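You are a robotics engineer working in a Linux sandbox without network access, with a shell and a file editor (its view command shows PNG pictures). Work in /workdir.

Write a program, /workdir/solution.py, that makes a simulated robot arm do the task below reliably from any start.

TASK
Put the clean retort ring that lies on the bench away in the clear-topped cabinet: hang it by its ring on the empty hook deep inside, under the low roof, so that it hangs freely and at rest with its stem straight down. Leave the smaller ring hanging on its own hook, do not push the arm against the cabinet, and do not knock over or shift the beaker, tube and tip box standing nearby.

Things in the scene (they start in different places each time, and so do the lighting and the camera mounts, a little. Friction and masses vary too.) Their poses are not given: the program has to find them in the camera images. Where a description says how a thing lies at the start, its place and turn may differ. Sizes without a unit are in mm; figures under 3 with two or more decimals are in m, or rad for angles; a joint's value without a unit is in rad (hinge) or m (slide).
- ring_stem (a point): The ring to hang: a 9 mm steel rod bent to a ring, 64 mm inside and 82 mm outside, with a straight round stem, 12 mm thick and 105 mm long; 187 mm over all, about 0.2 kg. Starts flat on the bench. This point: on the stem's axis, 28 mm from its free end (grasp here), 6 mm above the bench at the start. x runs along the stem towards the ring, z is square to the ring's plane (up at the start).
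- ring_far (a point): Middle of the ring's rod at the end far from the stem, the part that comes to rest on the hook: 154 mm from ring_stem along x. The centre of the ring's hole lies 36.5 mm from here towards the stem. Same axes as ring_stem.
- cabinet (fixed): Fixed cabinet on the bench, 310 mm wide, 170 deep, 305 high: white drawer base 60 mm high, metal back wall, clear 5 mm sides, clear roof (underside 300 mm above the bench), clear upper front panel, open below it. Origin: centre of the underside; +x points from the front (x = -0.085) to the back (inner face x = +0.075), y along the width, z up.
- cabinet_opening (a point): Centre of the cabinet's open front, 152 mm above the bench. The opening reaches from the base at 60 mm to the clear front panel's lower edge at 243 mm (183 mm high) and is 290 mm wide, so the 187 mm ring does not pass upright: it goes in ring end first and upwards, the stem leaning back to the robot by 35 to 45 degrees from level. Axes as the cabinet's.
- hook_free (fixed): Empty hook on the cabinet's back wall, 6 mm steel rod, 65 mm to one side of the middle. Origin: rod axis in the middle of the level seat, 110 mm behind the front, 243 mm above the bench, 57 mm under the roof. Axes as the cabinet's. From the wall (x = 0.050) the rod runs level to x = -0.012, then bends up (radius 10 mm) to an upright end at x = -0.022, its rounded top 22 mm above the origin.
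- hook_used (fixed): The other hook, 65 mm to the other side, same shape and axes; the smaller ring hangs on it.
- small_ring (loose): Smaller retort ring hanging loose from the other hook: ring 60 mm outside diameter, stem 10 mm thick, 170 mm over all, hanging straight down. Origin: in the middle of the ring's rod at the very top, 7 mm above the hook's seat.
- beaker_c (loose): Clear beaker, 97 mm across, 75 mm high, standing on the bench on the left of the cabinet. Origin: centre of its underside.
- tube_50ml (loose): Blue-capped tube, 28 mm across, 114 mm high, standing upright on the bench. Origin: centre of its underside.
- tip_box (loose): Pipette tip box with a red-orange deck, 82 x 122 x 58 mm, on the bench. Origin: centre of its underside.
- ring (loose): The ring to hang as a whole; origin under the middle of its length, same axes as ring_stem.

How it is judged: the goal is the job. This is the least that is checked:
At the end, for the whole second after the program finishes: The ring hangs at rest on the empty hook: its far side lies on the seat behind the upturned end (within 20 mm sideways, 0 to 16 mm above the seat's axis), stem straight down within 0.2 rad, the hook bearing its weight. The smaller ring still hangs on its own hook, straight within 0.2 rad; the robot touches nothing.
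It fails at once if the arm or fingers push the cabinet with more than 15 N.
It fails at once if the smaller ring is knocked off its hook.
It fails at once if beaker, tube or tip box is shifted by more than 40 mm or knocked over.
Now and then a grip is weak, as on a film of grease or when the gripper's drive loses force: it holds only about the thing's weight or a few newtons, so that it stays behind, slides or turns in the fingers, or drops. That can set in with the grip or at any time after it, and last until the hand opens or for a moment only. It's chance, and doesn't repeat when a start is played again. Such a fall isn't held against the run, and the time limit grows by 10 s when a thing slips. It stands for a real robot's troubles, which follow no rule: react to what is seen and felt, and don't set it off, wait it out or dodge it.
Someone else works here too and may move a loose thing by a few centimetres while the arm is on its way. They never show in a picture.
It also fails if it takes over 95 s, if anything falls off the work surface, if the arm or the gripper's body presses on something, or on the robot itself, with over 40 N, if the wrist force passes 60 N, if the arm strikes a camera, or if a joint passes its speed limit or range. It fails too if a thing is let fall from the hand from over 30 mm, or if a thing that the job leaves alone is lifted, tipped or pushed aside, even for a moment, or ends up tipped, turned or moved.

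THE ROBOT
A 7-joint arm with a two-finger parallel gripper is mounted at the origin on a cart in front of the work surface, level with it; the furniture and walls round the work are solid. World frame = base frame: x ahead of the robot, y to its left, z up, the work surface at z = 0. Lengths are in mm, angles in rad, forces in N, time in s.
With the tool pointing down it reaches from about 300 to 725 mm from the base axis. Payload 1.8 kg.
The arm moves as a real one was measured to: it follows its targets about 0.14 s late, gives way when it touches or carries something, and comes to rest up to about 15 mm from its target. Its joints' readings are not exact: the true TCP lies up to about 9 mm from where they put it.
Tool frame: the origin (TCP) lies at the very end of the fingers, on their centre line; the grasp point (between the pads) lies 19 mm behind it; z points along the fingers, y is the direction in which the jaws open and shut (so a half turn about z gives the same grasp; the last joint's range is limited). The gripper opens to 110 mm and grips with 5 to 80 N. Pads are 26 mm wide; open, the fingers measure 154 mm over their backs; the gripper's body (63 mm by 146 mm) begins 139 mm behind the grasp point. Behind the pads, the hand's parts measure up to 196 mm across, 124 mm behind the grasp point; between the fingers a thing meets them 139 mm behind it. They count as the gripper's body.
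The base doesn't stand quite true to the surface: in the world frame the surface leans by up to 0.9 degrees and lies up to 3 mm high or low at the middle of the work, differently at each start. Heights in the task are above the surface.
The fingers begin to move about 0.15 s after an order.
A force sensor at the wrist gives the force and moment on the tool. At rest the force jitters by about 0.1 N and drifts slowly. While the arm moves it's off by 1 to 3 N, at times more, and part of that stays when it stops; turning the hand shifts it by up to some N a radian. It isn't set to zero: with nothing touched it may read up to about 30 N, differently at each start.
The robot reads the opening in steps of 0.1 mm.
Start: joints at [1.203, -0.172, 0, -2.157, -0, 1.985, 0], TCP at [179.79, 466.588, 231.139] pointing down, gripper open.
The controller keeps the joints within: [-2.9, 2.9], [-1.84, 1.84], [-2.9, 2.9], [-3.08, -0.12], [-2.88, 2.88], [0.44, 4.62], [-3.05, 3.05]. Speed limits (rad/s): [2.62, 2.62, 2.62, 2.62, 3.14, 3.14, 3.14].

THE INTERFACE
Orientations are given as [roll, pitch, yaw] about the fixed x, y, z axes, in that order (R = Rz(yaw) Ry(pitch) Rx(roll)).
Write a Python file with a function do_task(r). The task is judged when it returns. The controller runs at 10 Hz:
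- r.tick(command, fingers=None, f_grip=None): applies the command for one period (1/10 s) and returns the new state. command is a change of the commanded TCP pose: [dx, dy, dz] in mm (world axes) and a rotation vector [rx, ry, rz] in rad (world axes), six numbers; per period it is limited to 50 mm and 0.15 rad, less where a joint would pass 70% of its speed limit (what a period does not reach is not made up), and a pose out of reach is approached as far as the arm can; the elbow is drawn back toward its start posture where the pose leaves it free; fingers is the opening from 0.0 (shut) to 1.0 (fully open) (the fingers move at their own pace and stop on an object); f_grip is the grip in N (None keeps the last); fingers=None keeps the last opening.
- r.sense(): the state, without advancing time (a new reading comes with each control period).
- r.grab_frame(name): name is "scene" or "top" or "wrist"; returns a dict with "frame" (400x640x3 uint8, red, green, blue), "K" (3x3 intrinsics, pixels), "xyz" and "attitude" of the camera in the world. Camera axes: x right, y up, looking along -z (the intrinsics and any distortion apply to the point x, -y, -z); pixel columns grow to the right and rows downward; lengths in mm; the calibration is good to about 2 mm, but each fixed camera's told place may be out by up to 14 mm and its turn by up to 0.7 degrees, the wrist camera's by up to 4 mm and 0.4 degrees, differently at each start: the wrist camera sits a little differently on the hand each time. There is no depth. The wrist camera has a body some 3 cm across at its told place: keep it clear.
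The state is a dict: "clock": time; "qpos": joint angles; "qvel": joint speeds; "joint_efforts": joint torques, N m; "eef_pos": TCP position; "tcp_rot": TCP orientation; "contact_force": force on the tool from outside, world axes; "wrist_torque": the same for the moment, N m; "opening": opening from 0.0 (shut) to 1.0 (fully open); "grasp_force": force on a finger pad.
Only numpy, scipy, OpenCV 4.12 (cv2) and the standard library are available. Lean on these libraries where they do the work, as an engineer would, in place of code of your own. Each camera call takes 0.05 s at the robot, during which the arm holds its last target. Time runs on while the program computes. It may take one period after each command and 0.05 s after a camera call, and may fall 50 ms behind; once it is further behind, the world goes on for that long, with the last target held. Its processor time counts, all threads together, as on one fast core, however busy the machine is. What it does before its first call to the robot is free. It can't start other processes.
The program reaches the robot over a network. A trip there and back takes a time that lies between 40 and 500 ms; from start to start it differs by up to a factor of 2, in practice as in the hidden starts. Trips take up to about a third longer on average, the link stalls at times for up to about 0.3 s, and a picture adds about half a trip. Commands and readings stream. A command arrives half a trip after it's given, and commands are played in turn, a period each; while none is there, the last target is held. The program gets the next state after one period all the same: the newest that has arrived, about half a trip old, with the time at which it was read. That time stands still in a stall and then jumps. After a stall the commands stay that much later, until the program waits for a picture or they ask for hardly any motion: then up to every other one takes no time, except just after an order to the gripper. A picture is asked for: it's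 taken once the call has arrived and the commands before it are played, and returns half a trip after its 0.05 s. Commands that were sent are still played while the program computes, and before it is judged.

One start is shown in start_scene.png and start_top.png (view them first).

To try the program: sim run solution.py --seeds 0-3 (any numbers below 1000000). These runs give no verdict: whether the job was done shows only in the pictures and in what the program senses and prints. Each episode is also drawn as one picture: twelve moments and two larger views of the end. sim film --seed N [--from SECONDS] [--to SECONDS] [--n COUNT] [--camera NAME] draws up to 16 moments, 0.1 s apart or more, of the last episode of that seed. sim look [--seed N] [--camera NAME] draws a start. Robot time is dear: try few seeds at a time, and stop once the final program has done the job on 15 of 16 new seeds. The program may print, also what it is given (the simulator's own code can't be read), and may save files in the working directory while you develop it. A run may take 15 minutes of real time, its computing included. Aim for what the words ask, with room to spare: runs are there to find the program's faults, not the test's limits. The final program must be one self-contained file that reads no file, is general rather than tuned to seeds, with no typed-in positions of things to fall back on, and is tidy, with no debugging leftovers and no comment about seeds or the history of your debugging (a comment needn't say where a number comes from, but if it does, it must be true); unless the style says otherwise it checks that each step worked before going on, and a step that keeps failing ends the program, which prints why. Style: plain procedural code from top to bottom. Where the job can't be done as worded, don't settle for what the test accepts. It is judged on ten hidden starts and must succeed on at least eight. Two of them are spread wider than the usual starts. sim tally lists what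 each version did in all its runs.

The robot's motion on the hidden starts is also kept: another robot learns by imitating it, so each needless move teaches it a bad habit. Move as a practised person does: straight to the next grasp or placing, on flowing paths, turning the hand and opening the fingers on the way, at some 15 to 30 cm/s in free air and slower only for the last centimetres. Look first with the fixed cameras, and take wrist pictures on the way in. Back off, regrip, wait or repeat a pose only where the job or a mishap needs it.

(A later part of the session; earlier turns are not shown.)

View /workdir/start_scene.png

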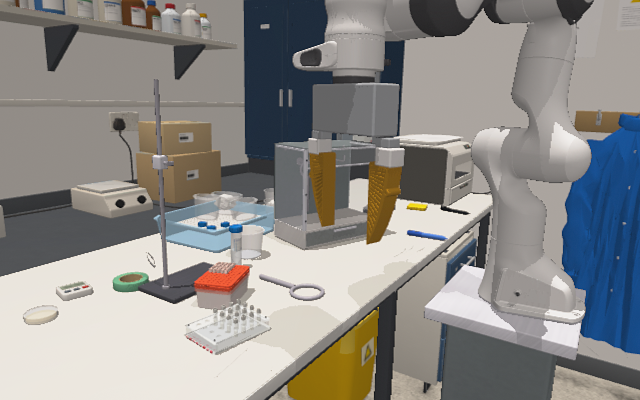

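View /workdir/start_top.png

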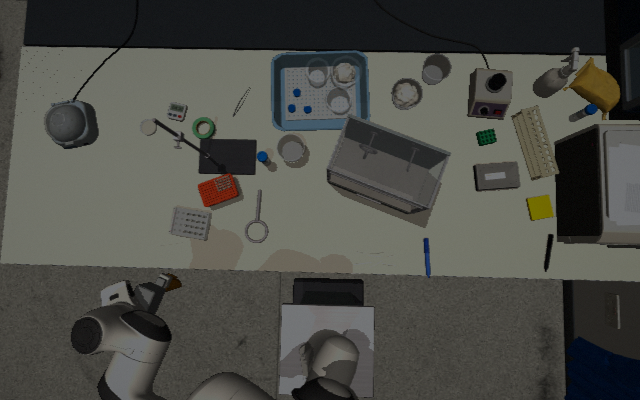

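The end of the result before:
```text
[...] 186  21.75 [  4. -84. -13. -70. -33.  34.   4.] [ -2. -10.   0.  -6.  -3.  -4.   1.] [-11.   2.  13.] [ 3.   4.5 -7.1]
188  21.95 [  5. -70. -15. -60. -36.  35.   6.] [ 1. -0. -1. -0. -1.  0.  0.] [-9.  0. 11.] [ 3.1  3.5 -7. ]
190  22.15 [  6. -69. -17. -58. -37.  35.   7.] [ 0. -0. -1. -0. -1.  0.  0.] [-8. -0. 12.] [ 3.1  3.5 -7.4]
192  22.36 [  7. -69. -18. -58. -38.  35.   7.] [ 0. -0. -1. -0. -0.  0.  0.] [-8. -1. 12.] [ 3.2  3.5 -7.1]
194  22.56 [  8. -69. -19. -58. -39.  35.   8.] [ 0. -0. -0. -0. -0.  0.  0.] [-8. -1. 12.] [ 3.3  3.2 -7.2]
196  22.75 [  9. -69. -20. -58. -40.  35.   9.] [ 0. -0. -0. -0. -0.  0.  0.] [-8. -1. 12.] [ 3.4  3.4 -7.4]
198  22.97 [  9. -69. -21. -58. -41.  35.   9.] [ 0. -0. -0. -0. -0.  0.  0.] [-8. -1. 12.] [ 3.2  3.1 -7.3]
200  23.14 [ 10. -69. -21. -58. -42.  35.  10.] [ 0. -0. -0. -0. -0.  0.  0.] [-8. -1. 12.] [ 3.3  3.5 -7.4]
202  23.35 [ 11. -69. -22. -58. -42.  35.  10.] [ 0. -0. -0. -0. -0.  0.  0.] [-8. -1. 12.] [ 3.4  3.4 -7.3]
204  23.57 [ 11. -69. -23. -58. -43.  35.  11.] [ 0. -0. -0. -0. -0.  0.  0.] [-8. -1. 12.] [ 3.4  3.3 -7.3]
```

```bash
cd /workdir; cat > mot.py <<'E'
import pickle,os,time
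LOG=dict(st=[],shots=[])
WEIGH=np.array([1,1,1,200,200,200.])
def rotation(pose):
    return Rot.from_euler('ZYX',[pose[3],-pose[4],np.pi+pose[5]])
def felt(s,near):
    p=np.r_[s['eef_pos'],s['tcp_rot'][2],-s['tcp_rot'][1],s['tcp_rot'][0]-np.pi]
    p[3:]=near[3:]+(p[3:]-near[3:]+np.pi)%(2*np.pi)-np.pi; return p
def tick(r,arm,pose,fingers=None,grip=None,trim=True):
    old=arm['sent'][-1];cmd=pose+arm['bias']
    s=r.tick(np.r_[cmd[:3]-old[:3],(rotation(cmd)*rotation(old).inv()).as_rotvec()],fingers,grip)
    arm['cmd']=np.array(pose,float);arm['sent'].append(cmd);arm['ref'].append(arm['cmd']); LOG['st'].append((cmd,s,pose.copy()))
    if trim and s['clock']>arm['clock']:
        now=felt(s,pose);ages=np.arange(2.5,7.01,.25)
        past=lambda h:np.array([np.interp(-ages,np.arange(-8,1),c) for c in np.array(h[-9:]).T]).T
        j=np.argmin(np.linalg.norm((past(arm['ref'])-now)*WEIGH,axis=1)+.05*np.abs(ages-4))
        arm['bias']+=.25*(past(arm['sent'])[j]-now-arm['bias'])
    arm['clock']=s['clock']
    return s
def path(start,legs,blend=5):
    pts=np.array([start]+[p for p,_ in legs]); t=[0]
    for a,(b,v) in zip(pts,legs):
        t.append(t[-1]+max(np.linalg.norm(b[:3]-a[:3])/v,np.linalg.norm(b[3:]-a[3:])/min(1.1,v/200),.05))
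    ts=np.arange(2-blend,np.ceil(t[-1]*10)+blend)*.1
    w=np.hanning(blend+2)[1:-1]; w/=w.sum()
    return np.array([np.convolve(np.interp(ts,t,c),w,'valid') for c in pts.T]).T
def move(r,arm,legs,fingers=None,blend=5):
    for p in path(arm['cmd'],legs,blend): s=tick(r,arm,p,fingers); fingers=None
    return s
def hold(r,arm,n,fingers=None,grip=None):
    for _ in range(n): s=tick(r,arm,arm['cmd'],fingers,grip,False); fingers=grip=None
    return s
def look(r,name,tag='',arm=None):
    f=r.grab_frame(name); LOG['shots'].append((tag,name,f,r.sense(),len(LOG['st'])))
    if arm:
        for k in('ref','sent'):arm[k]+=[arm[k][-1]]*3
    return camera(f)
E
cat > e3.py <<'E'
def do_task(r):
  try:
    s=r.sense(); p=np.r_[s['eef_pos'],s['tcp_rot'][2],0,0];arm=dict(cmd=p,ref=[p]*9,sent=[p]*9,bias=np.zeros(6),clock=0)
    A=np.radians(30);c=np.array([448,263.]);yaw=2.6;cc=np.array([583,-244.]);cy=-.35;side=-1
    u=np.array([np.cos(yaw),np.sin(yaw)]); g=c-u*110
    move(r,arm,[(np.r_[g,130,yaw,-.2,0],250),(np.r_[g,18,yaw,-A,0],150)],.3); s=hold(r,arm,3); f0=s['contact_force']
    for i in range(40):
        s=tick(r,arm,arm['cmd']-[0,0,1.5,0,0,0],trim=False)
        if s['contact_force'][2]-f0[2]>3.5: break
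    hold(r,arm,6,0.,80)
    R=Rot.from_euler('z',cy).as_matrix()
    def P(x,z,th,y=65*side):
        th=np.radians(th); p=np.r_[x,y,z+3,cy,th,0]; p[:3]=R@p[:3]+np.r_[cc,0]-rotation(p).apply([146,0,0]); p[4]-=A; return p
    up=arm['cmd'].copy();up[2]=160;up[4]=0; via=P(-130,225,28,280)
    move(r,arm,[(arm['cmd']+[0,0,50,0,0,0],150),(up,220),(via,220),(P(-125,215,30),220),(P(-40,222,47),150)]); look(r,'wrist','mid',arm)
    move(r,arm,[(P(-20,280,47),80),(P(24,282,47),60)]); look(r,'wrist','hook',arm)
    move(r,arm,[(P(20,262,55),40)]); look(r,'wrist','55',arm)
    if FULL: move(r,arm,[(P(18,260,70),50),(P(20,260,90),50)]); look(r,'wrist','90',arm)
    s=hold(r,arm,2);f0=s['contact_force']
    for i in range(20):
        s=tick(r,arm,arm['cmd']-[0,0,1.5,0,0,0],trim=False);print((s['contact_force']-f0).round(1),s['eef_pos'].round(1))
        if s['contact_force'][2]-f0[2]>2.5: break
    look(r,'wrist','seat',arm); hold(r,arm,5,.3)
    move(r,arm,[(arm['cmd']+np.r_[rotation(arm['cmd']).apply([0,0,-40]),0,0,0],100)])
    for k in range(30):hold(r,arm,1);look(r,'wrist','sw')
  finally:
    pickle.dump(LOG,open('d/log_%d.pkl'%time.time_ns(),'wb'))
E
(cat per.py mot.py e3.py; echo FULL=0) > x1.py; sim run x1.py --seeds 0
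cat > trk.py <<'E'
import pickle,glob,sys,numpy as np
np.set_printoptions(precision=2,suppress=True,linewidth=220)
L=pickle.load(open(sorted(glob.glob('d/log_*'))[int(sys.argv[1])],'rb'));st=L['st'];sh={k:t for t,n,f,s,k in L['shots']}
for i in range(int(sys.argv[2]),min(len(st),int(sys.argv[3])),2):
    c,s,ref=st[i];r0=st[i-3][2];print(i,'%.1f'%s['clock'],'err',(r0[:3]-s['eef_pos']).round(),'%.3f'%(r0[4]+s['tcp_rot'][1]),'bias',(c-ref)[:3].round(),(c-ref)[3:],s['qpos'],s['contact_force'].round(1),sh.get(i,''),sh.get(i-1,''))
E
python3 trk.py -1 2 190
python3 - <<'E'
import pickle,glob,cv2,numpy as np
L=pickle.load(open(sorted(glob.glob('d/log_*'))[-1],'rb'))
a=[f['frame'][...,::-1] for t,n,f,s,k in L['shots'] if t!='sw'];b=[f['frame'][:200,280:408,::-1] for t,n,f,s,k in L['shots'] if t=='sw']
print([round(s['clock'],1) for t,n,f,s,k in L['shots']])
cv2.imwrite('m.png',np.vstack([np.hstack(a[:2]),np.hstack(a[-2:])]+[np.hstack(b[i:i+10]) for i in(0,10,20)]))
E
```

View /workdir/m.png

```text
seed 0: ran (32.53 s, 0.05 s of it while the program computed)
  peaks (forces smoothed over 0.04 s; joint_speed as a share of its limit): {'wrist_N': 16.71, 'joint_speed': 0.66}
  printed:
    [ 0.1 -0.1  0.1] [ 501.1 -282.7  146.4]
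    [0.1 0.  0.2] [ 501.3 -282.7  146.5]
    [0.1 0.  0.3] [ 501.3 -282.6  146.5]
    [ 0.3 -0.1 -0. ] [ 501.2 -282.4  146. ]
    [-0.  -0.3  0.2] [ 501.  -282.1  145.4]
    [-0.6 -0.4  0.3] [ 500.6 -281.8  144.1]
    [-0.  -0.   0.1] [ 500.5 -281.6  142.5]
    [-0.2 -0.3  0.2] [ 500.4 -281.6  140.8]
    [-0.2  0.2  0.4] [ 500.5 -281.6  139.8]
    [-0.2 -0.1  0.5] [ 500.8 -281.8  138.7]
    [0.6 0.1 1. ] [ 501.8 -282.1  137.8]
    [ 0.3 -0.   1.5] [ 502.3 -282.3  137.4]
    [ 0.2 -0.2  2. ] [ 502.8 -282.6  136.9]
    [ 0.2 -0.2  1.9] [ 503.4 -282.8  136.3]
    [-0.3 -0.1  2.1] [ 504.1 -283.1  135.7]
    [ 0.3 -0.2  2.4] [ 504.6 -283.3  135.2]
    [0.4 0.3 2.3] [ 505.2 -283.5  134.8]
    [0.1 0.3 2.7] [ 505.9 -283.8  134.2]
seed 0 drawn, picture: /workdir/pics/film_6_0.png
1 run
2 0.2 err [ 304. -744.  -76.] 0.436 bias [-0. -0.  0.] [-0.  0. -0.] [ 1.2  -0.17 -0.   -2.16 -0.    1.99  0.  ] [ 2.   4.9 -7.7]  
4 0.4 err [-0. -1. -0.] -0.000 bias [-0.  0. -0.] [-0. -0. -0.] [ 1.2  -0.17 -0.02 -2.16  0.    1.99 -0.06] [ 1.5  4.5 -6.7]  
6 0.6 err [ 5. -4. -2.] -0.003 bias [ 0. -0. -0.] [-0. -0. -0.] [ 1.19 -0.17 -0.07 -2.18 -0.01  1.99 -0.22] [ 0.6  6.6 -8.3]  
8 0.8 err [ 3. -1. -2.] -0.002 bias [-1. -0. -0.] [-0.01  0.   -0.01] [ 1.15 -0.16 -0.12 -2.19 -0.03  1.99 -0.45] [ 0.2  3.6 -7.5]  
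10 1.0 err [ 2.  0. -2.] -0.004 bias [-1.  1. -0.] [-0.    0.   -0.01] [ 1.11 -0.15 -0.17 -2.2  -0.07  2.   -0.66] [ 2.4  5.6 -6.5]  
12 1.2 err [ 3. -1. -2.] -0.008 bias [-1.  1. -1.] [ 0.   -0.   -0.01] [ 1.07 -0.13 -0.21 -2.21 -0.1   2.03 -0.88] [ 1.7  5.4 -8. ]  
14 1.4 err [ 4. -3. -1.] -0.009 bias [-2.  2. -1.] [ 0.   -0.   -0.01] [ 1.02 -0.11 -0.24 -2.22 -0.14  2.07 -1.09] [ 2.1  3.3 -8.3]  
16 1.6 err [ 4. -4. -1.] -0.009 bias [-2.  2. -1.] [ 0.   -0.01 -0.01] [ 0.97 -0.07 -0.27 -2.22 -0.17  2.13 -1.31] [ 1.7  4.5 -6.2]  
18 1.8 err [10. -8. -2.] -0.012 bias [-2.  2. -0.] [ 0.   -0.01 -0.  ] [ 0.93 -0.04 -0.3  -2.22 -0.19  2.18 -1.49] [ 0.6  5.4 -8.9]  
20 2.0 err [ 6. -4. -0.] -0.007 bias [-2.  2. -0.] [ 0.   -0.01 -0.  ] [ 0.86 -0.   -0.32 -2.22 -0.21  2.27 -1.74] [ 3.   4.7 -7.4]  
22 2.2 err [ 3. -1. -1.] 0.005 bias [-1.  2.  0.] [ 0.   -0.01  0.  ] [ 0.8   0.04 -0.33 -2.22 -0.24  2.36 -1.89] [ 2.6  2.2 -6.8]  
24 2.4 err [-1.  2. -5.] 0.007 bias [-2.  2.  0.] [ 0.01 -0.    0.  ] [ 0.79  0.08 -0.33 -2.25 -0.34  2.45 -1.87] [ 2.1  3.4 -8.3]  
26 2.6 err [-1.  1. -2.] 0.012 bias [-3.  3. -1.] [0.01 0.   0.  ] [ 0.79  0.13 -0.31 -2.31 -0.53  2.56 -1.69] [ 1.2  4.  -8.3]  
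28 2.8 err [ 1.  0. -3.] -0.003 bias [-3.  3. -1.] [ 0.  0. -0.] [ 0.8   0.18 -0.31 -2.34 -0.72  2.63 -1.49] [ 0.9  4.5 -8. ]  
30 3.0 err [ 6. -2.  1.] -0.015 bias [-2.  3. -1.] [-0.    0.   -0.01] [ 0.82  0.24 -0.31 -2.35 -0.88  2.67 -1.31] [ 1.4  3.3 -7.8]  
32 3.2 err [ 7. -2.  5.] -0.018 bias [-2.  3. -1.] [-0.    0.   -0.01] [ 0.83  0.26 -0.32 -2.35 -0.92  2.68 -1.25] [ 0.6  3.9 -6.2]  
34 3.4 err [ 7. -2.  4.] -0.016 bias [-2.  3. -1.] [-0.    0.   -0.01] [ 0.83  0.26 -0.32 -2.35 -0.93  2.68 -1.25] [ 0.5  3.9 -7.3]  
36 3.6 err [ 6. -2.  2.] -0.013 bias [-2.  3. -1.] [-0.    0.   -0.01] [ 0.83  0.26 -0.32 -2.35 -0.93  2.68 -1.24] [ 0.4  3.8 -8.2]  
38 3.8 err [ 6. -1. -1.] -0.009 bias [-2.  3. -1.] [-0.    0.   -0.01] [ 0.83  0.26 -0.32 -2.35 -0.94  2.68 -1.23] [ 1.   3.8 -7.8]  
40 4.0 err [ 6. -1. -3.] -0.006 bias [-2.  3. -1.] [-0.    0.   -0.01] [ 0.83  0.26 -0.32 -2.35 -0.95  2.68 -1.22] [ 0.7  4.  -5.9]  
42 4.2 err [ 6. -1. -5.] -0.004 bias [-2.  3. -1.] [-0.    0.   -0.01] [ 0.83  0.26 -0.31 -2.35 -0.96  2.68 -1.22] [ 0.2  3.6 -4.8]  
44 4.4 err [ 5. -2. -8.] -0.001 bias [-2.  3. -1.] [-0.    0.   -0.01] [ 0.82  0.27 -0.31 -2.35 -0.97  2.68 -1.21] [-0.8  3.5 -2.9]  
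46 4.6 err [  5.  -2. -11.] 0.001 bias [-2.  3. -1.] [-0.    0.   -0.01] [ 0.82  0.27 -0.3  -2.35 -0.98  2.68 -1.2 ] [-2.1  3.4 -0.8]  
48 4.8 err [  5.  -2. -13.] 0.002 bias [-2.  3. -1.] [-0.    0.   -0.01] [ 0.81  0.27 -0.3  -2.35 -0.98  2.68 -1.19] [-3.5  2.6  0.8]  
50 5.0 err [  4.  -4. -14.] 0.003 bias [-2.  3. -1.] [-0.    0.   -0.01] [ 0.81  0.27 -0.29 -2.35 -0.99  2.69 -1.19] [-3.8  2.7  4.4]  
52 5.2 err [  4.  -4. -14.] 0.003 bias [-2.  3. -1.] [-0.    0.   -0.01] [ 0.8   0.27 -0.29 -2.35 -0.99  2.69 -1.19] [-5.4  2.3  6.8]  
54 5.4 err [  4.  -4. -14.] 0.004 bias [ 0.  1. -7.] [-0.01  0.   -0.  ] [ 0.8   0.27 -0.29 -2.35 -0.99  2.68 -1.19] [-5.8  2.4  6.7]  
56 5.6 err [ 3. -4. -8.] 0.003 bias [  1.   0. -10.] [-0.01  0.   -0.  ] [ 0.79  0.27 -0.28 -2.35 -0.99  2.68 -1.19] [-4.2  3.5  0.8]  
58 5.8 err [ 3. -4. 15.] -0.008 bias [ 2. -1. -9.] [-0.01  0.01 -0.  ] [ 0.77  0.26 -0.26 -2.34 -0.95  2.68 -1.22] [  0.9   3.7 -10.9]  
60 6.0 err [ 3. -2. 32.] -0.027 bias [ 3. -1. -8.] [-0.   -0.01 -0.  ] [ 0.7   0.22 -0.21 -2.32 -0.68  2.63 -1.5 ] [  0.7   4.6 -11.9]  
62 6.2 err [-1.  3. 31.] 0.011 bias [ 3. -1. -4.] [ 0.   -0.04 -0.01] [ 0.62  0.15 -0.17 -2.24 -0.34  2.49 -1.86] [ 0.9  1.3 -9.2]  
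64 6.4 err [-7. 10. 15.] 0.055 bias [ 1.  1. -1.] [ 0.01 -0.04 -0.01] [ 0.54  0.1  -0.15 -2.12 -0.12  2.29 -2.08] [ 0.8  2.8 -9.8]  
66 6.6 err [-9.  8.  8.] 0.070 bias [-1.  5. -2.] [ 0.03 -0.03 -0.01] [ 0.52  0.09 -0.15 -2.08 -0.06  2.2  -2.03] [ 1.4  3.6 -8.4]  
68 6.8 err [-7. -1. 10.] 0.055 bias [-3.  6.  1.] [ 0.02 -0.01 -0.01] [ 0.52  0.09 -0.14 -2.08 -0.05  2.18 -1.85] [ 2.2  3.9 -9.6]  
70 7.0 err [-8. -6. 12.] 0.038 bias [-4.  4.  5.] [ 0.02  0.   -0.01] [ 0.51  0.08 -0.14 -2.08 -0.04  2.17 -1.65] [  1.8   4.3 -10. ]  
72 7.2 err [-8. -5.  9.] 0.027 bias [-5.  3.  7.] [ 0.03  0.01 -0.01] [ 0.5   0.05 -0.14 -2.11 -0.04  2.16 -1.44] [  1.8   6.2 -10.4]  
74 7.4 err [-8. -3.  5.] 0.019 bias [-7.  3.  9.] [ 0.03  0.01 -0.01] [ 0.48  0.02 -0.14 -2.14 -0.04  2.15 -1.25] [ 1.   5.1 -9.3]  
76 7.6 err [-4. -2.  2.] 0.011 bias [-8.  3.  9.] [ 0.03  0.02 -0.01] [ 0.47 -0.02 -0.13 -2.18 -0.04  2.15 -1.03] [  1.7   4.7 -10.3]  
78 7.8 err [-2. -3.  1.] 0.005 bias [-7.  3. 10.] [ 0.03  0.02 -0.  ] [ 0.45 -0.06 -0.12 -2.22 -0.04  2.15 -0.81] [ 2.7  5.5 -9.8]  
80 8.0 err [-1. -3.  1.] 0.002 bias [-7.  3. 10.] [ 0.03  0.02 -0.  ] [ 0.43 -0.08 -0.11 -2.25 -0.04  2.15 -0.6 ] [  2.5   4.  -10.6]  
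82 8.2 err [-1. -3.  1.] 0.000 bias [-7.  3. 10.] [0.03 0.02 0.  ] [ 0.4  -0.1  -0.1  -2.27 -0.03  2.15 -0.41] [ 2.1  5.2 -9.5]  
84 8.4 err [-1. -2.  1.] -0.002 bias [-6.  3. 10.] [0.03 0.02 0.  ] [ 0.38 -0.13 -0.08 -2.3  -0.03  2.15 -0.19] [ 2.1  3.4 -9.8]  
86 8.6 err [-1. -2.  0.] -0.004 bias [-6.  3. 10.] [0.03 0.02 0.01] [ 0.35 -0.16 -0.07 -2.33 -0.02  2.15  0.01] [  3.7   2.3 -11.2]  
88 8.8 err [-1. -2.  0.] -0.006 bias [-6.  3. 10.] [0.03 0.02 0.01] [ 0.32 -0.18 -0.05 -2.35 -0.01  2.14  0.22] [  2.7   4.1 -10.7]  
90 9.0 err [-2. -3. -0.] -0.007 bias [-5.  3. 10.] [0.03 0.02 0.01] [ 0.29 -0.21 -0.04 -2.38 -0.01  2.14  0.38] [ 3.3  4.  -9.1]  
92 9.2 err [-2. -5. -0.] -0.004 bias [-5.  4. 11.] [0.03 0.02 0.01] [ 0.25 -0.25 -0.04 -2.42 -0.01  2.14  0.47] [  2.9   4.3 -11.3]  
94 9.4 err [-2. -8. -1.] 0.008 bias [-5.  5. 11.] [0.01 0.02 0.02] [ 0.21 -0.31 -0.08 -2.48 -0.01  2.14  0.45] [ 3.6  4.7 -8.7]  
96 9.6 err [-2. -9. -2.] 0.012 bias [-4.  5. 10.] [0.01 0.02 0.01] [ 0.16 -0.37 -0.12 -2.54 -0.03  2.14  0.4 ] [ 5.3  2.5 -9.2]  
98 9.8 err [-1. -8. -2.] 0.011 bias [-4.  6. 10.] [0.01 0.02 0.01] [ 0.1  -0.42 -0.17 -2.59 -0.06  2.14  0.33] [ 3.3  3.9 -9.5]  
100 10.0 err [  0. -10.  -2.] 0.010 bias [-3.  5.  9.] [0.01 0.02 0.01] [ 0.04 -0.46 -0.21 -2.62 -0.1   2.14  0.26] [  3.2   5.5 -11.9]  
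102 10.2 err [ 2. -8. -2.] 0.011 bias [-2.  5.  9.] [0.01 0.03 0.01] [-0.03 -0.49 -0.26 -2.65 -0.13  2.15  0.16] [ 1.2  5.1 -9.7]  
104 10.4 err [ 2. -8. -2.] 0.007 bias [-1.  5.  8.] [0.01 0.03 0.  ] [-0.1  -0.5  -0.31 -2.65 -0.16  2.16  0.07] [ 4.   3.8 -9.8]  
106 10.6 err [  0. -10.  -4.] -0.008 bias [0. 5. 8.] [0.01 0.03 0.  ] [-0.17 -0.5  -0.35 -2.65 -0.18  2.18 -0.02] [ 4.1  0.8 -9.8]  
108 10.8 err [-0. -9. -8.] -0.028 bias [-0.  4.  7.] [ 0.01  0.02 -0.  ] [-0.21 -0.49 -0.37 -2.66 -0.18  2.26 -0.08] [  2.    1.4 -10.7]  
110 11.0 err [ 3. -9. -9.] -0.023 bias [-1.  2.  4.] [ 0.01  0.01 -0.01] [-0.22 -0.46 -0.37 -2.68 -0.18  2.38 -0.09] [ 3.5  2.3 -8.9]  
112 11.2 err [  6. -10.  -6.] -0.005 bias [-1. -0.  3.] [ 0.01  0.   -0.01] [-0.22 -0.4  -0.37 -2.69 -0.16  2.51 -0.11] [ 3.2  4.3 -9.5]  
114 11.4 err [ 8. -9. -2.] 0.012 bias [-1. -2.  2.] [ 0.01 -0.   -0.  ] [-0.22 -0.33 -0.37 -2.69 -0.12  2.62 -0.14] [  3.4   1.8 -11.3]  
116 11.9 err [ 9. -6.  6.] 0.021 bias [-1. -3.  5.] [ 0.01 -0.   -0.  ] [-0.23 -0.28 -0.35 -2.69 -0.08  2.69 -0.17] [ 3.8  3.2 -9.6]  mid
118 12.1 err [ 8. -5.  4.] 0.018 bias [ 2. -4.  7.] [ 0.01  0.01 -0.  ] [-0.24 -0.28 -0.34 -2.68 -0.07  2.69 -0.18] [ 3.5  3.1 -9.9]  
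120 12.3 err [ 4. -2.  3.] 0.010 bias [ 3. -5.  5.] [ 0.01  0.01 -0.  ] [-0.26 -0.28 -0.32 -2.66 -0.06  2.68 -0.18] [ 3.2  4.  -9.4]  
122 12.5 err [1. 0. 5.] 0.006 bias [ 3. -5.  5.] [ 0.    0.01 -0.  ] [-0.27 -0.28 -0.3  -2.63 -0.05  2.64 -0.18] [ 3.1  4.9 -9.1]  
124 12.7 err [0. 2. 9.] 0.007 bias [ 2. -4.  6.] [0.   0.01 0.  ] [-0.29 -0.28 -0.28 -2.59 -0.04  2.61 -0.18] [ 2.9  2.6 -9.4]  
126 12.9 err [-1.  3.  9.] 0.007 bias [ 1. -3.  7.] [0.   0.01 0.  ] [-0.3  -0.28 -0.26 -2.56 -0.03  2.57 -0.19] [ 3.4  2.6 -9.9]  
128 13.1 err [0. 1. 5.] -0.002 bias [ 0. -2.  8.] [0.   0.01 0.  ] [-0.31 -0.28 -0.25 -2.53 -0.02  2.55 -0.19] [ 3.2  3.2 -9. ]  
130 13.3 err [ 5. -4. -0.] -0.009 bias [ 1. -3.  8.] [0.   0.01 0.  ] [-0.32 -0.28 -0.24 -2.51 -0.    2.55 -0.2 ] [ 3.3  3.  -9.6]  
132 13.5 err [ 7. -5. -3.] -0.010 bias [ 0. -4.  7.] [0.   0.01 0.  ] [-0.32 -0.25 -0.22 -2.48  0.01  2.54 -0.21] [  2.8   4.5 -10. ]  
134 13.7 err [ 7. -4. -2.] -0.006 bias [ 0. -4.  6.] [0.   0.01 0.  ] [-0.33 -0.22 -0.21 -2.45  0.02  2.54 -0.21] [ 2.7  3.5 -9.6]  
136 14.2 err [ 6. -1.  3.] 0.002 bias [ 1. -4.  7.] [0.   0.01 0.  ] [-0.35 -0.19 -0.19 -2.43  0.03  2.53 -0.21] [ 3.2  3.6 -9.5]  hook
138 14.4 err [ 6. -2.  2.] 0.003 bias [ 3. -4.  8.] [0.   0.01 0.  ] [-0.35 -0.19 -0.19 -2.43  0.03  2.53 -0.22] [ 3.2  3.3 -9.5]  
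140 14.6 err [ 4. -2. -2.] 0.009 bias [ 4. -5.  8.] [0.   0.01 0.  ] [-0.36 -0.19 -0.18 -2.43  0.05  2.55 -0.23] [-2.5  5.9 -5.4]  
142 14.8 err [ 3. -2. -4.] 0.018 bias [ 4. -5.  8.] [0.   0.01 0.  ] [-0.37 -0.18 -0.18 -2.45  0.07  2.59 -0.25] [ 1.   4.1 -8. ]  
144 15.0 err [ 0. -0. -3.] 0.013 bias [ 5. -5.  8.] [0.   0.01 0.  ] [-0.37 -0.17 -0.17 -2.49  0.1   2.67 -0.27] [ 2.5  2.8 -9.8]  
146 15.2 err [-1.  0. -3.] 0.015 bias [ 4. -5.  8.] [ 0.    0.01 -0.  ] [-0.37 -0.16 -0.17 -2.51  0.13  2.74 -0.3 ] [ 3.4  3.1 -9.6]  
148 15.7 err [-0. -0.  1.] 0.012 bias [ 3. -5.  8.] [ 0.    0.01 -0.  ] [-0.37 -0.15 -0.17 -2.55  0.17  2.81 -0.33] [ 3.3  3.2 -9.6] 55 
150 15.9 err [-0. -0. -1.] 0.016 bias [ 3. -5.  8.] [ 0.    0.01 -0.  ] [-0.37 -0.15 -0.16 -2.55  0.17  2.81 -0.33] [ 3.4  3.4 -9.4]  
152 16.1 err [-1. -1. -1.] 0.015 bias [ 3. -5.  8.] [ 0.    0.01 -0.  ] [-0.37 -0.15 -0.16 -2.55  0.17  2.81 -0.33] [ 3.4  3.5 -9.2]  
154 16.3 err [-0. -1. -3.] 0.013 bias [ 3. -5.  8.] [ 0.    0.01 -0.  ] [-0.37 -0.15 -0.16 -2.55  0.18  2.81 -0.34] [ 3.3  3.2 -9.3]  
156 16.5 err [ 0. -2. -3.] 0.013 bias [ 3. -5.  8.] [ 0.    0.01 -0.  ] [-0.38 -0.14 -0.15 -2.56  0.18  2.82 -0.35] [ 3.3  3.4 -9.4]  
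158 16.7 err [ 0. -2. -3.] 0.013 bias [ 3. -5.  8.] [ 0.    0.01 -0.  ] [-0.38 -0.14 -0.15 -2.56  0.19  2.83 -0.35] [ 3.1  3.6 -9.1]  
160 16.9 err [-1. -1. -4.] 0.009 bias [ 3. -5.  8.] [ 0.    0.01 -0.  ] [-0.38 -0.13 -0.15 -2.56  0.2   2.84 -0.36] [ 3.9  3.5 -8.5]  
162 17.1 err [-2. -1. -6.] 0.006 bias [ 3. -5.  8.] [ 0.    0.01 -0.  ] [-0.38 -0.13 -0.14 -2.56  0.21  2.85 -0.37] [ 3.5  3.3 -7.5]  
164 17.3 err [-3. -0. -8.] 0.001 bias [ 3. -5.  8.] [ 0.    0.01 -0.  ] [-0.38 -0.12 -0.14 -2.56  0.22  2.86 -0.38] [ 3.   3.4 -7.4]  
166 17.5 err [ -4.   0. -10.] -0.003 bias [ 3. -5.  8.] [ 0.    0.01 -0.  ] [-0.38 -0.12 -0.14 -2.56  0.23  2.87 -0.38] [ 3.7  3.8 -7.2]  
168 18.0 err [ -7.   1. -11.] -0.012 bias [ 3. -5.  8.] [ 0.    0.01 -0.  ] [-0.39 -0.11 -0.13 -2.56  0.25  2.89 -0.4 ] [ 3.4  3.9 -5.5] seat 
170 18.2 err [ -7.   1. -14.] -0.012 bias [ 3. -5.  8.] [ 0.    0.01 -0.  ] [-0.39 -0.11 -0.13 -2.56  0.25  2.89 -0.4 ] [ 3.6  3.8 -5.8]  
172 18.4 err [ -5.   1. -11.] -0.007 bias [ 3. -5.  8.] [ 0.    0.01 -0.  ] [-0.39 -0.11 -0.13 -2.56  0.25  2.89 -0.4 ] [ 3.4  3.7 -6.5]  
174 18.6 err [-4.  1. -9.] -0.003 bias [ 2. -4.  6.] [ 0.    0.01 -0.  ] [-0.39 -0.1  -0.13 -2.57  0.25  2.89 -0.4 ] [ 3.2  3.4 -6.8]  
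176 18.8 err [-4.  1. -8.] -0.003 bias [ 1. -4.  3.] [ 0.    0.01 -0.  ] [-0.4  -0.1  -0.12 -2.57  0.25  2.89 -0.4 ] [ 3.2  3.5 -6.9]  
178 19.0 err [-7.  4.  1.] -0.003 bias [-1. -3.  2.] [ 0.    0.01 -0.  ] [-0.4  -0.1  -0.12 -2.57  0.25  2.89 -0.4 ] [ 3.5  3.5 -7.3]  
180 19.2 err [-11.   6.   9.] -0.002 bias [-2. -2.  2.] [ 0.    0.01 -0.  ] [-0.42 -0.13 -0.11 -2.57  0.24  2.86 -0.4 ] [ 2.5  3.  -6.9]  
182 19.7 err [-5.  2.  2.] -0.007 bias [-3. -2.  1.] [ 0.    0.01 -0.  ] [-0.44 -0.2  -0.1  -2.6   0.23  2.83 -0.4 ] [ 3.1  3.8 -7.7] sw 
184 20.4 err [-5.  1.  4.] -0.006 bias [-3. -2.  1.] [ 0.    0.01 -0.  ] [-0.44 -0.2  -0.1  -2.6   0.23  2.83 -0.4 ] [ 3.3  3.3 -6.9] sw sw
186 21.1 err [-5.  1.  4.] -0.006 bias [-3. -2.  1.] [ 0.    0.01 -0.  ] [-0.44 -0.2  -0.1  -2.6   0.23  2.83 -0.4 ] [ 3.2  3.5 -6.9] sw sw
188 21.8 err [-5.  1.  4.] -0.006 bias [-3. -2.  1.] [ 0.    0.01 -0.  ] [-0.44 -0.2  -0.1  -2.6   0.23  2.83 -0.4 ] [ 3.4  3.4 -7. ] sw sw
[11.7, 14.0, 15.6, 17.9, 19.6, 19.9, 20.3, 20.6, 21.0, 21.4, 21.7, 22.1, 22.6, 23.0, 23.4, 23.7, 24.1, 24.6, 25.0, 25.4, 25.7, 26.3, 26.6, 27.2, 27.6, 27.9, 28.3, 28.8, 29.2, 29.6, 29.9, 30.4, 30.8, 31.1]
```

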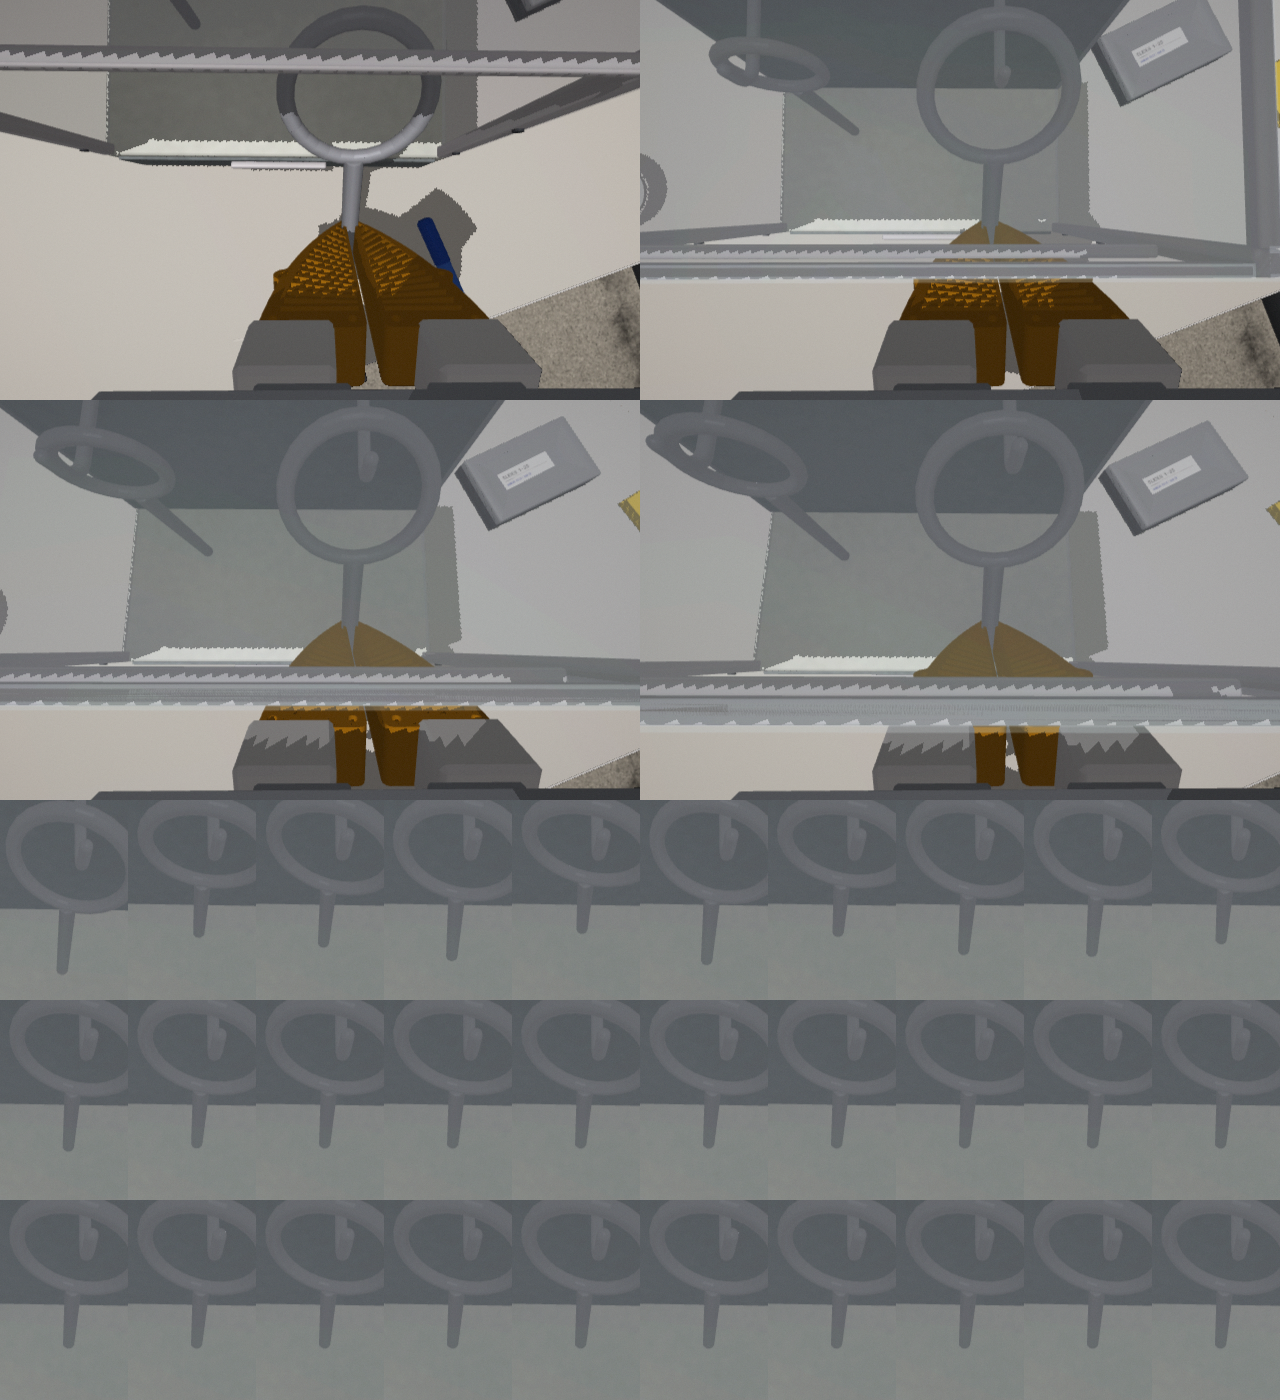

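```bash
cd /workdir; python3 - <<'E'
import pickle,glob,cv2,numpy as np
L=pickle.load(open(sorted(glob.glob('d/log_*'))[-1],'rb'))
S={t:f['frame'][...,::-1] for t,n,f,s,k in L['shots']}
z=lambda im,k:cv2.resize(im,None,fx=k,fy=k,interpolation=cv2.INTER_CUBIC)
cv2.imwrite('m.png',np.vstack([z(S['mid'][:180,:320],4),z(S['mid'][:180,320:],4),z(cv2.convertScaleAbs(S['hook'][:300],alpha=2,beta=-150),2)]))
E
sim film --seed 0 --from 18.2 --to 19.7 --n 16 --camera wrist
```

View /workdir/m.png

```text
picture: /workdir/pics/part_1_0.png
```

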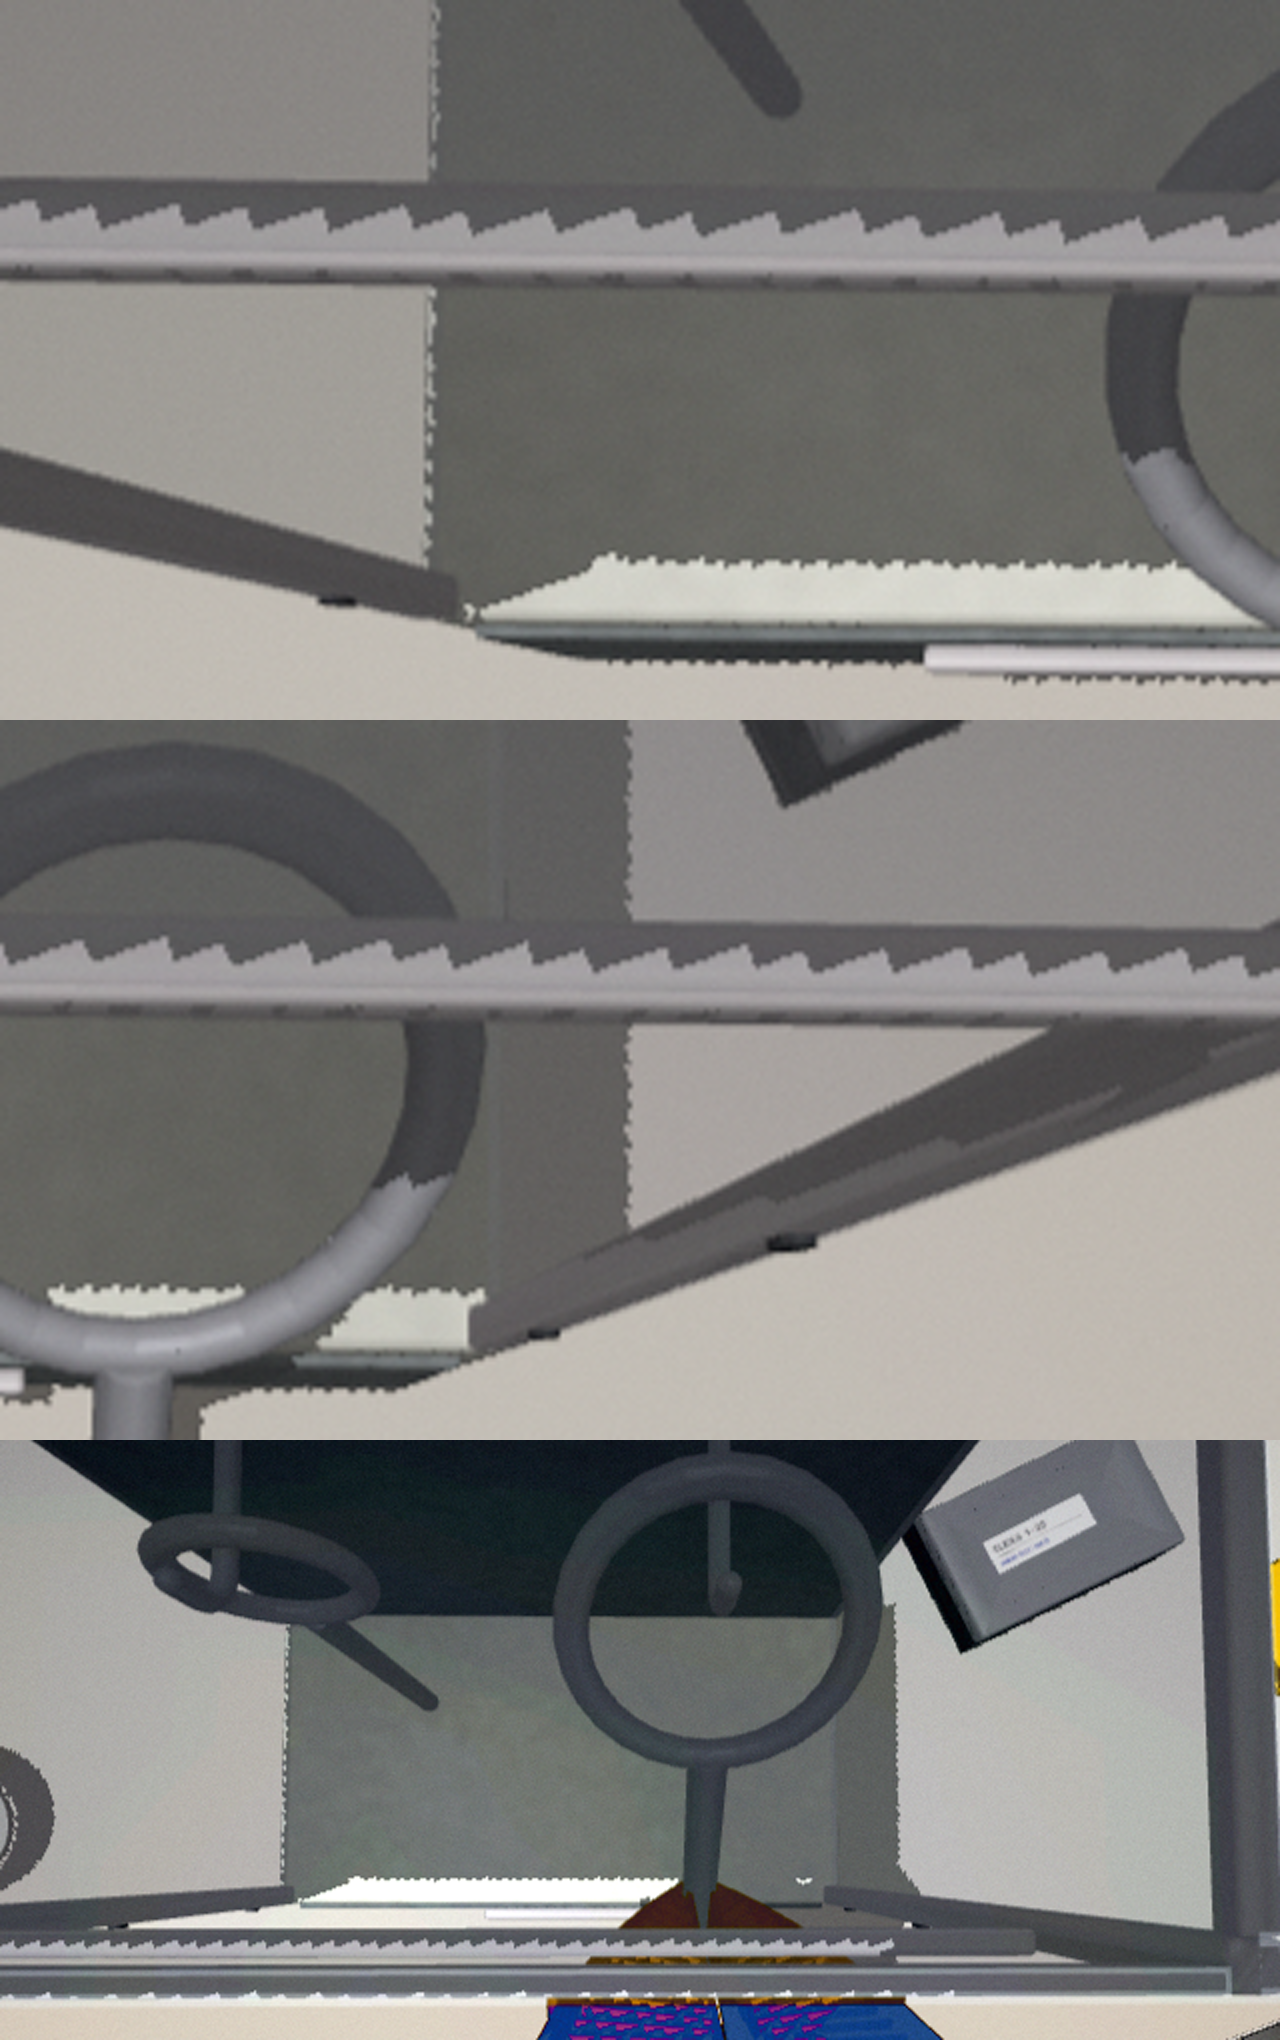

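View /workdir/pics/part_1_0.png

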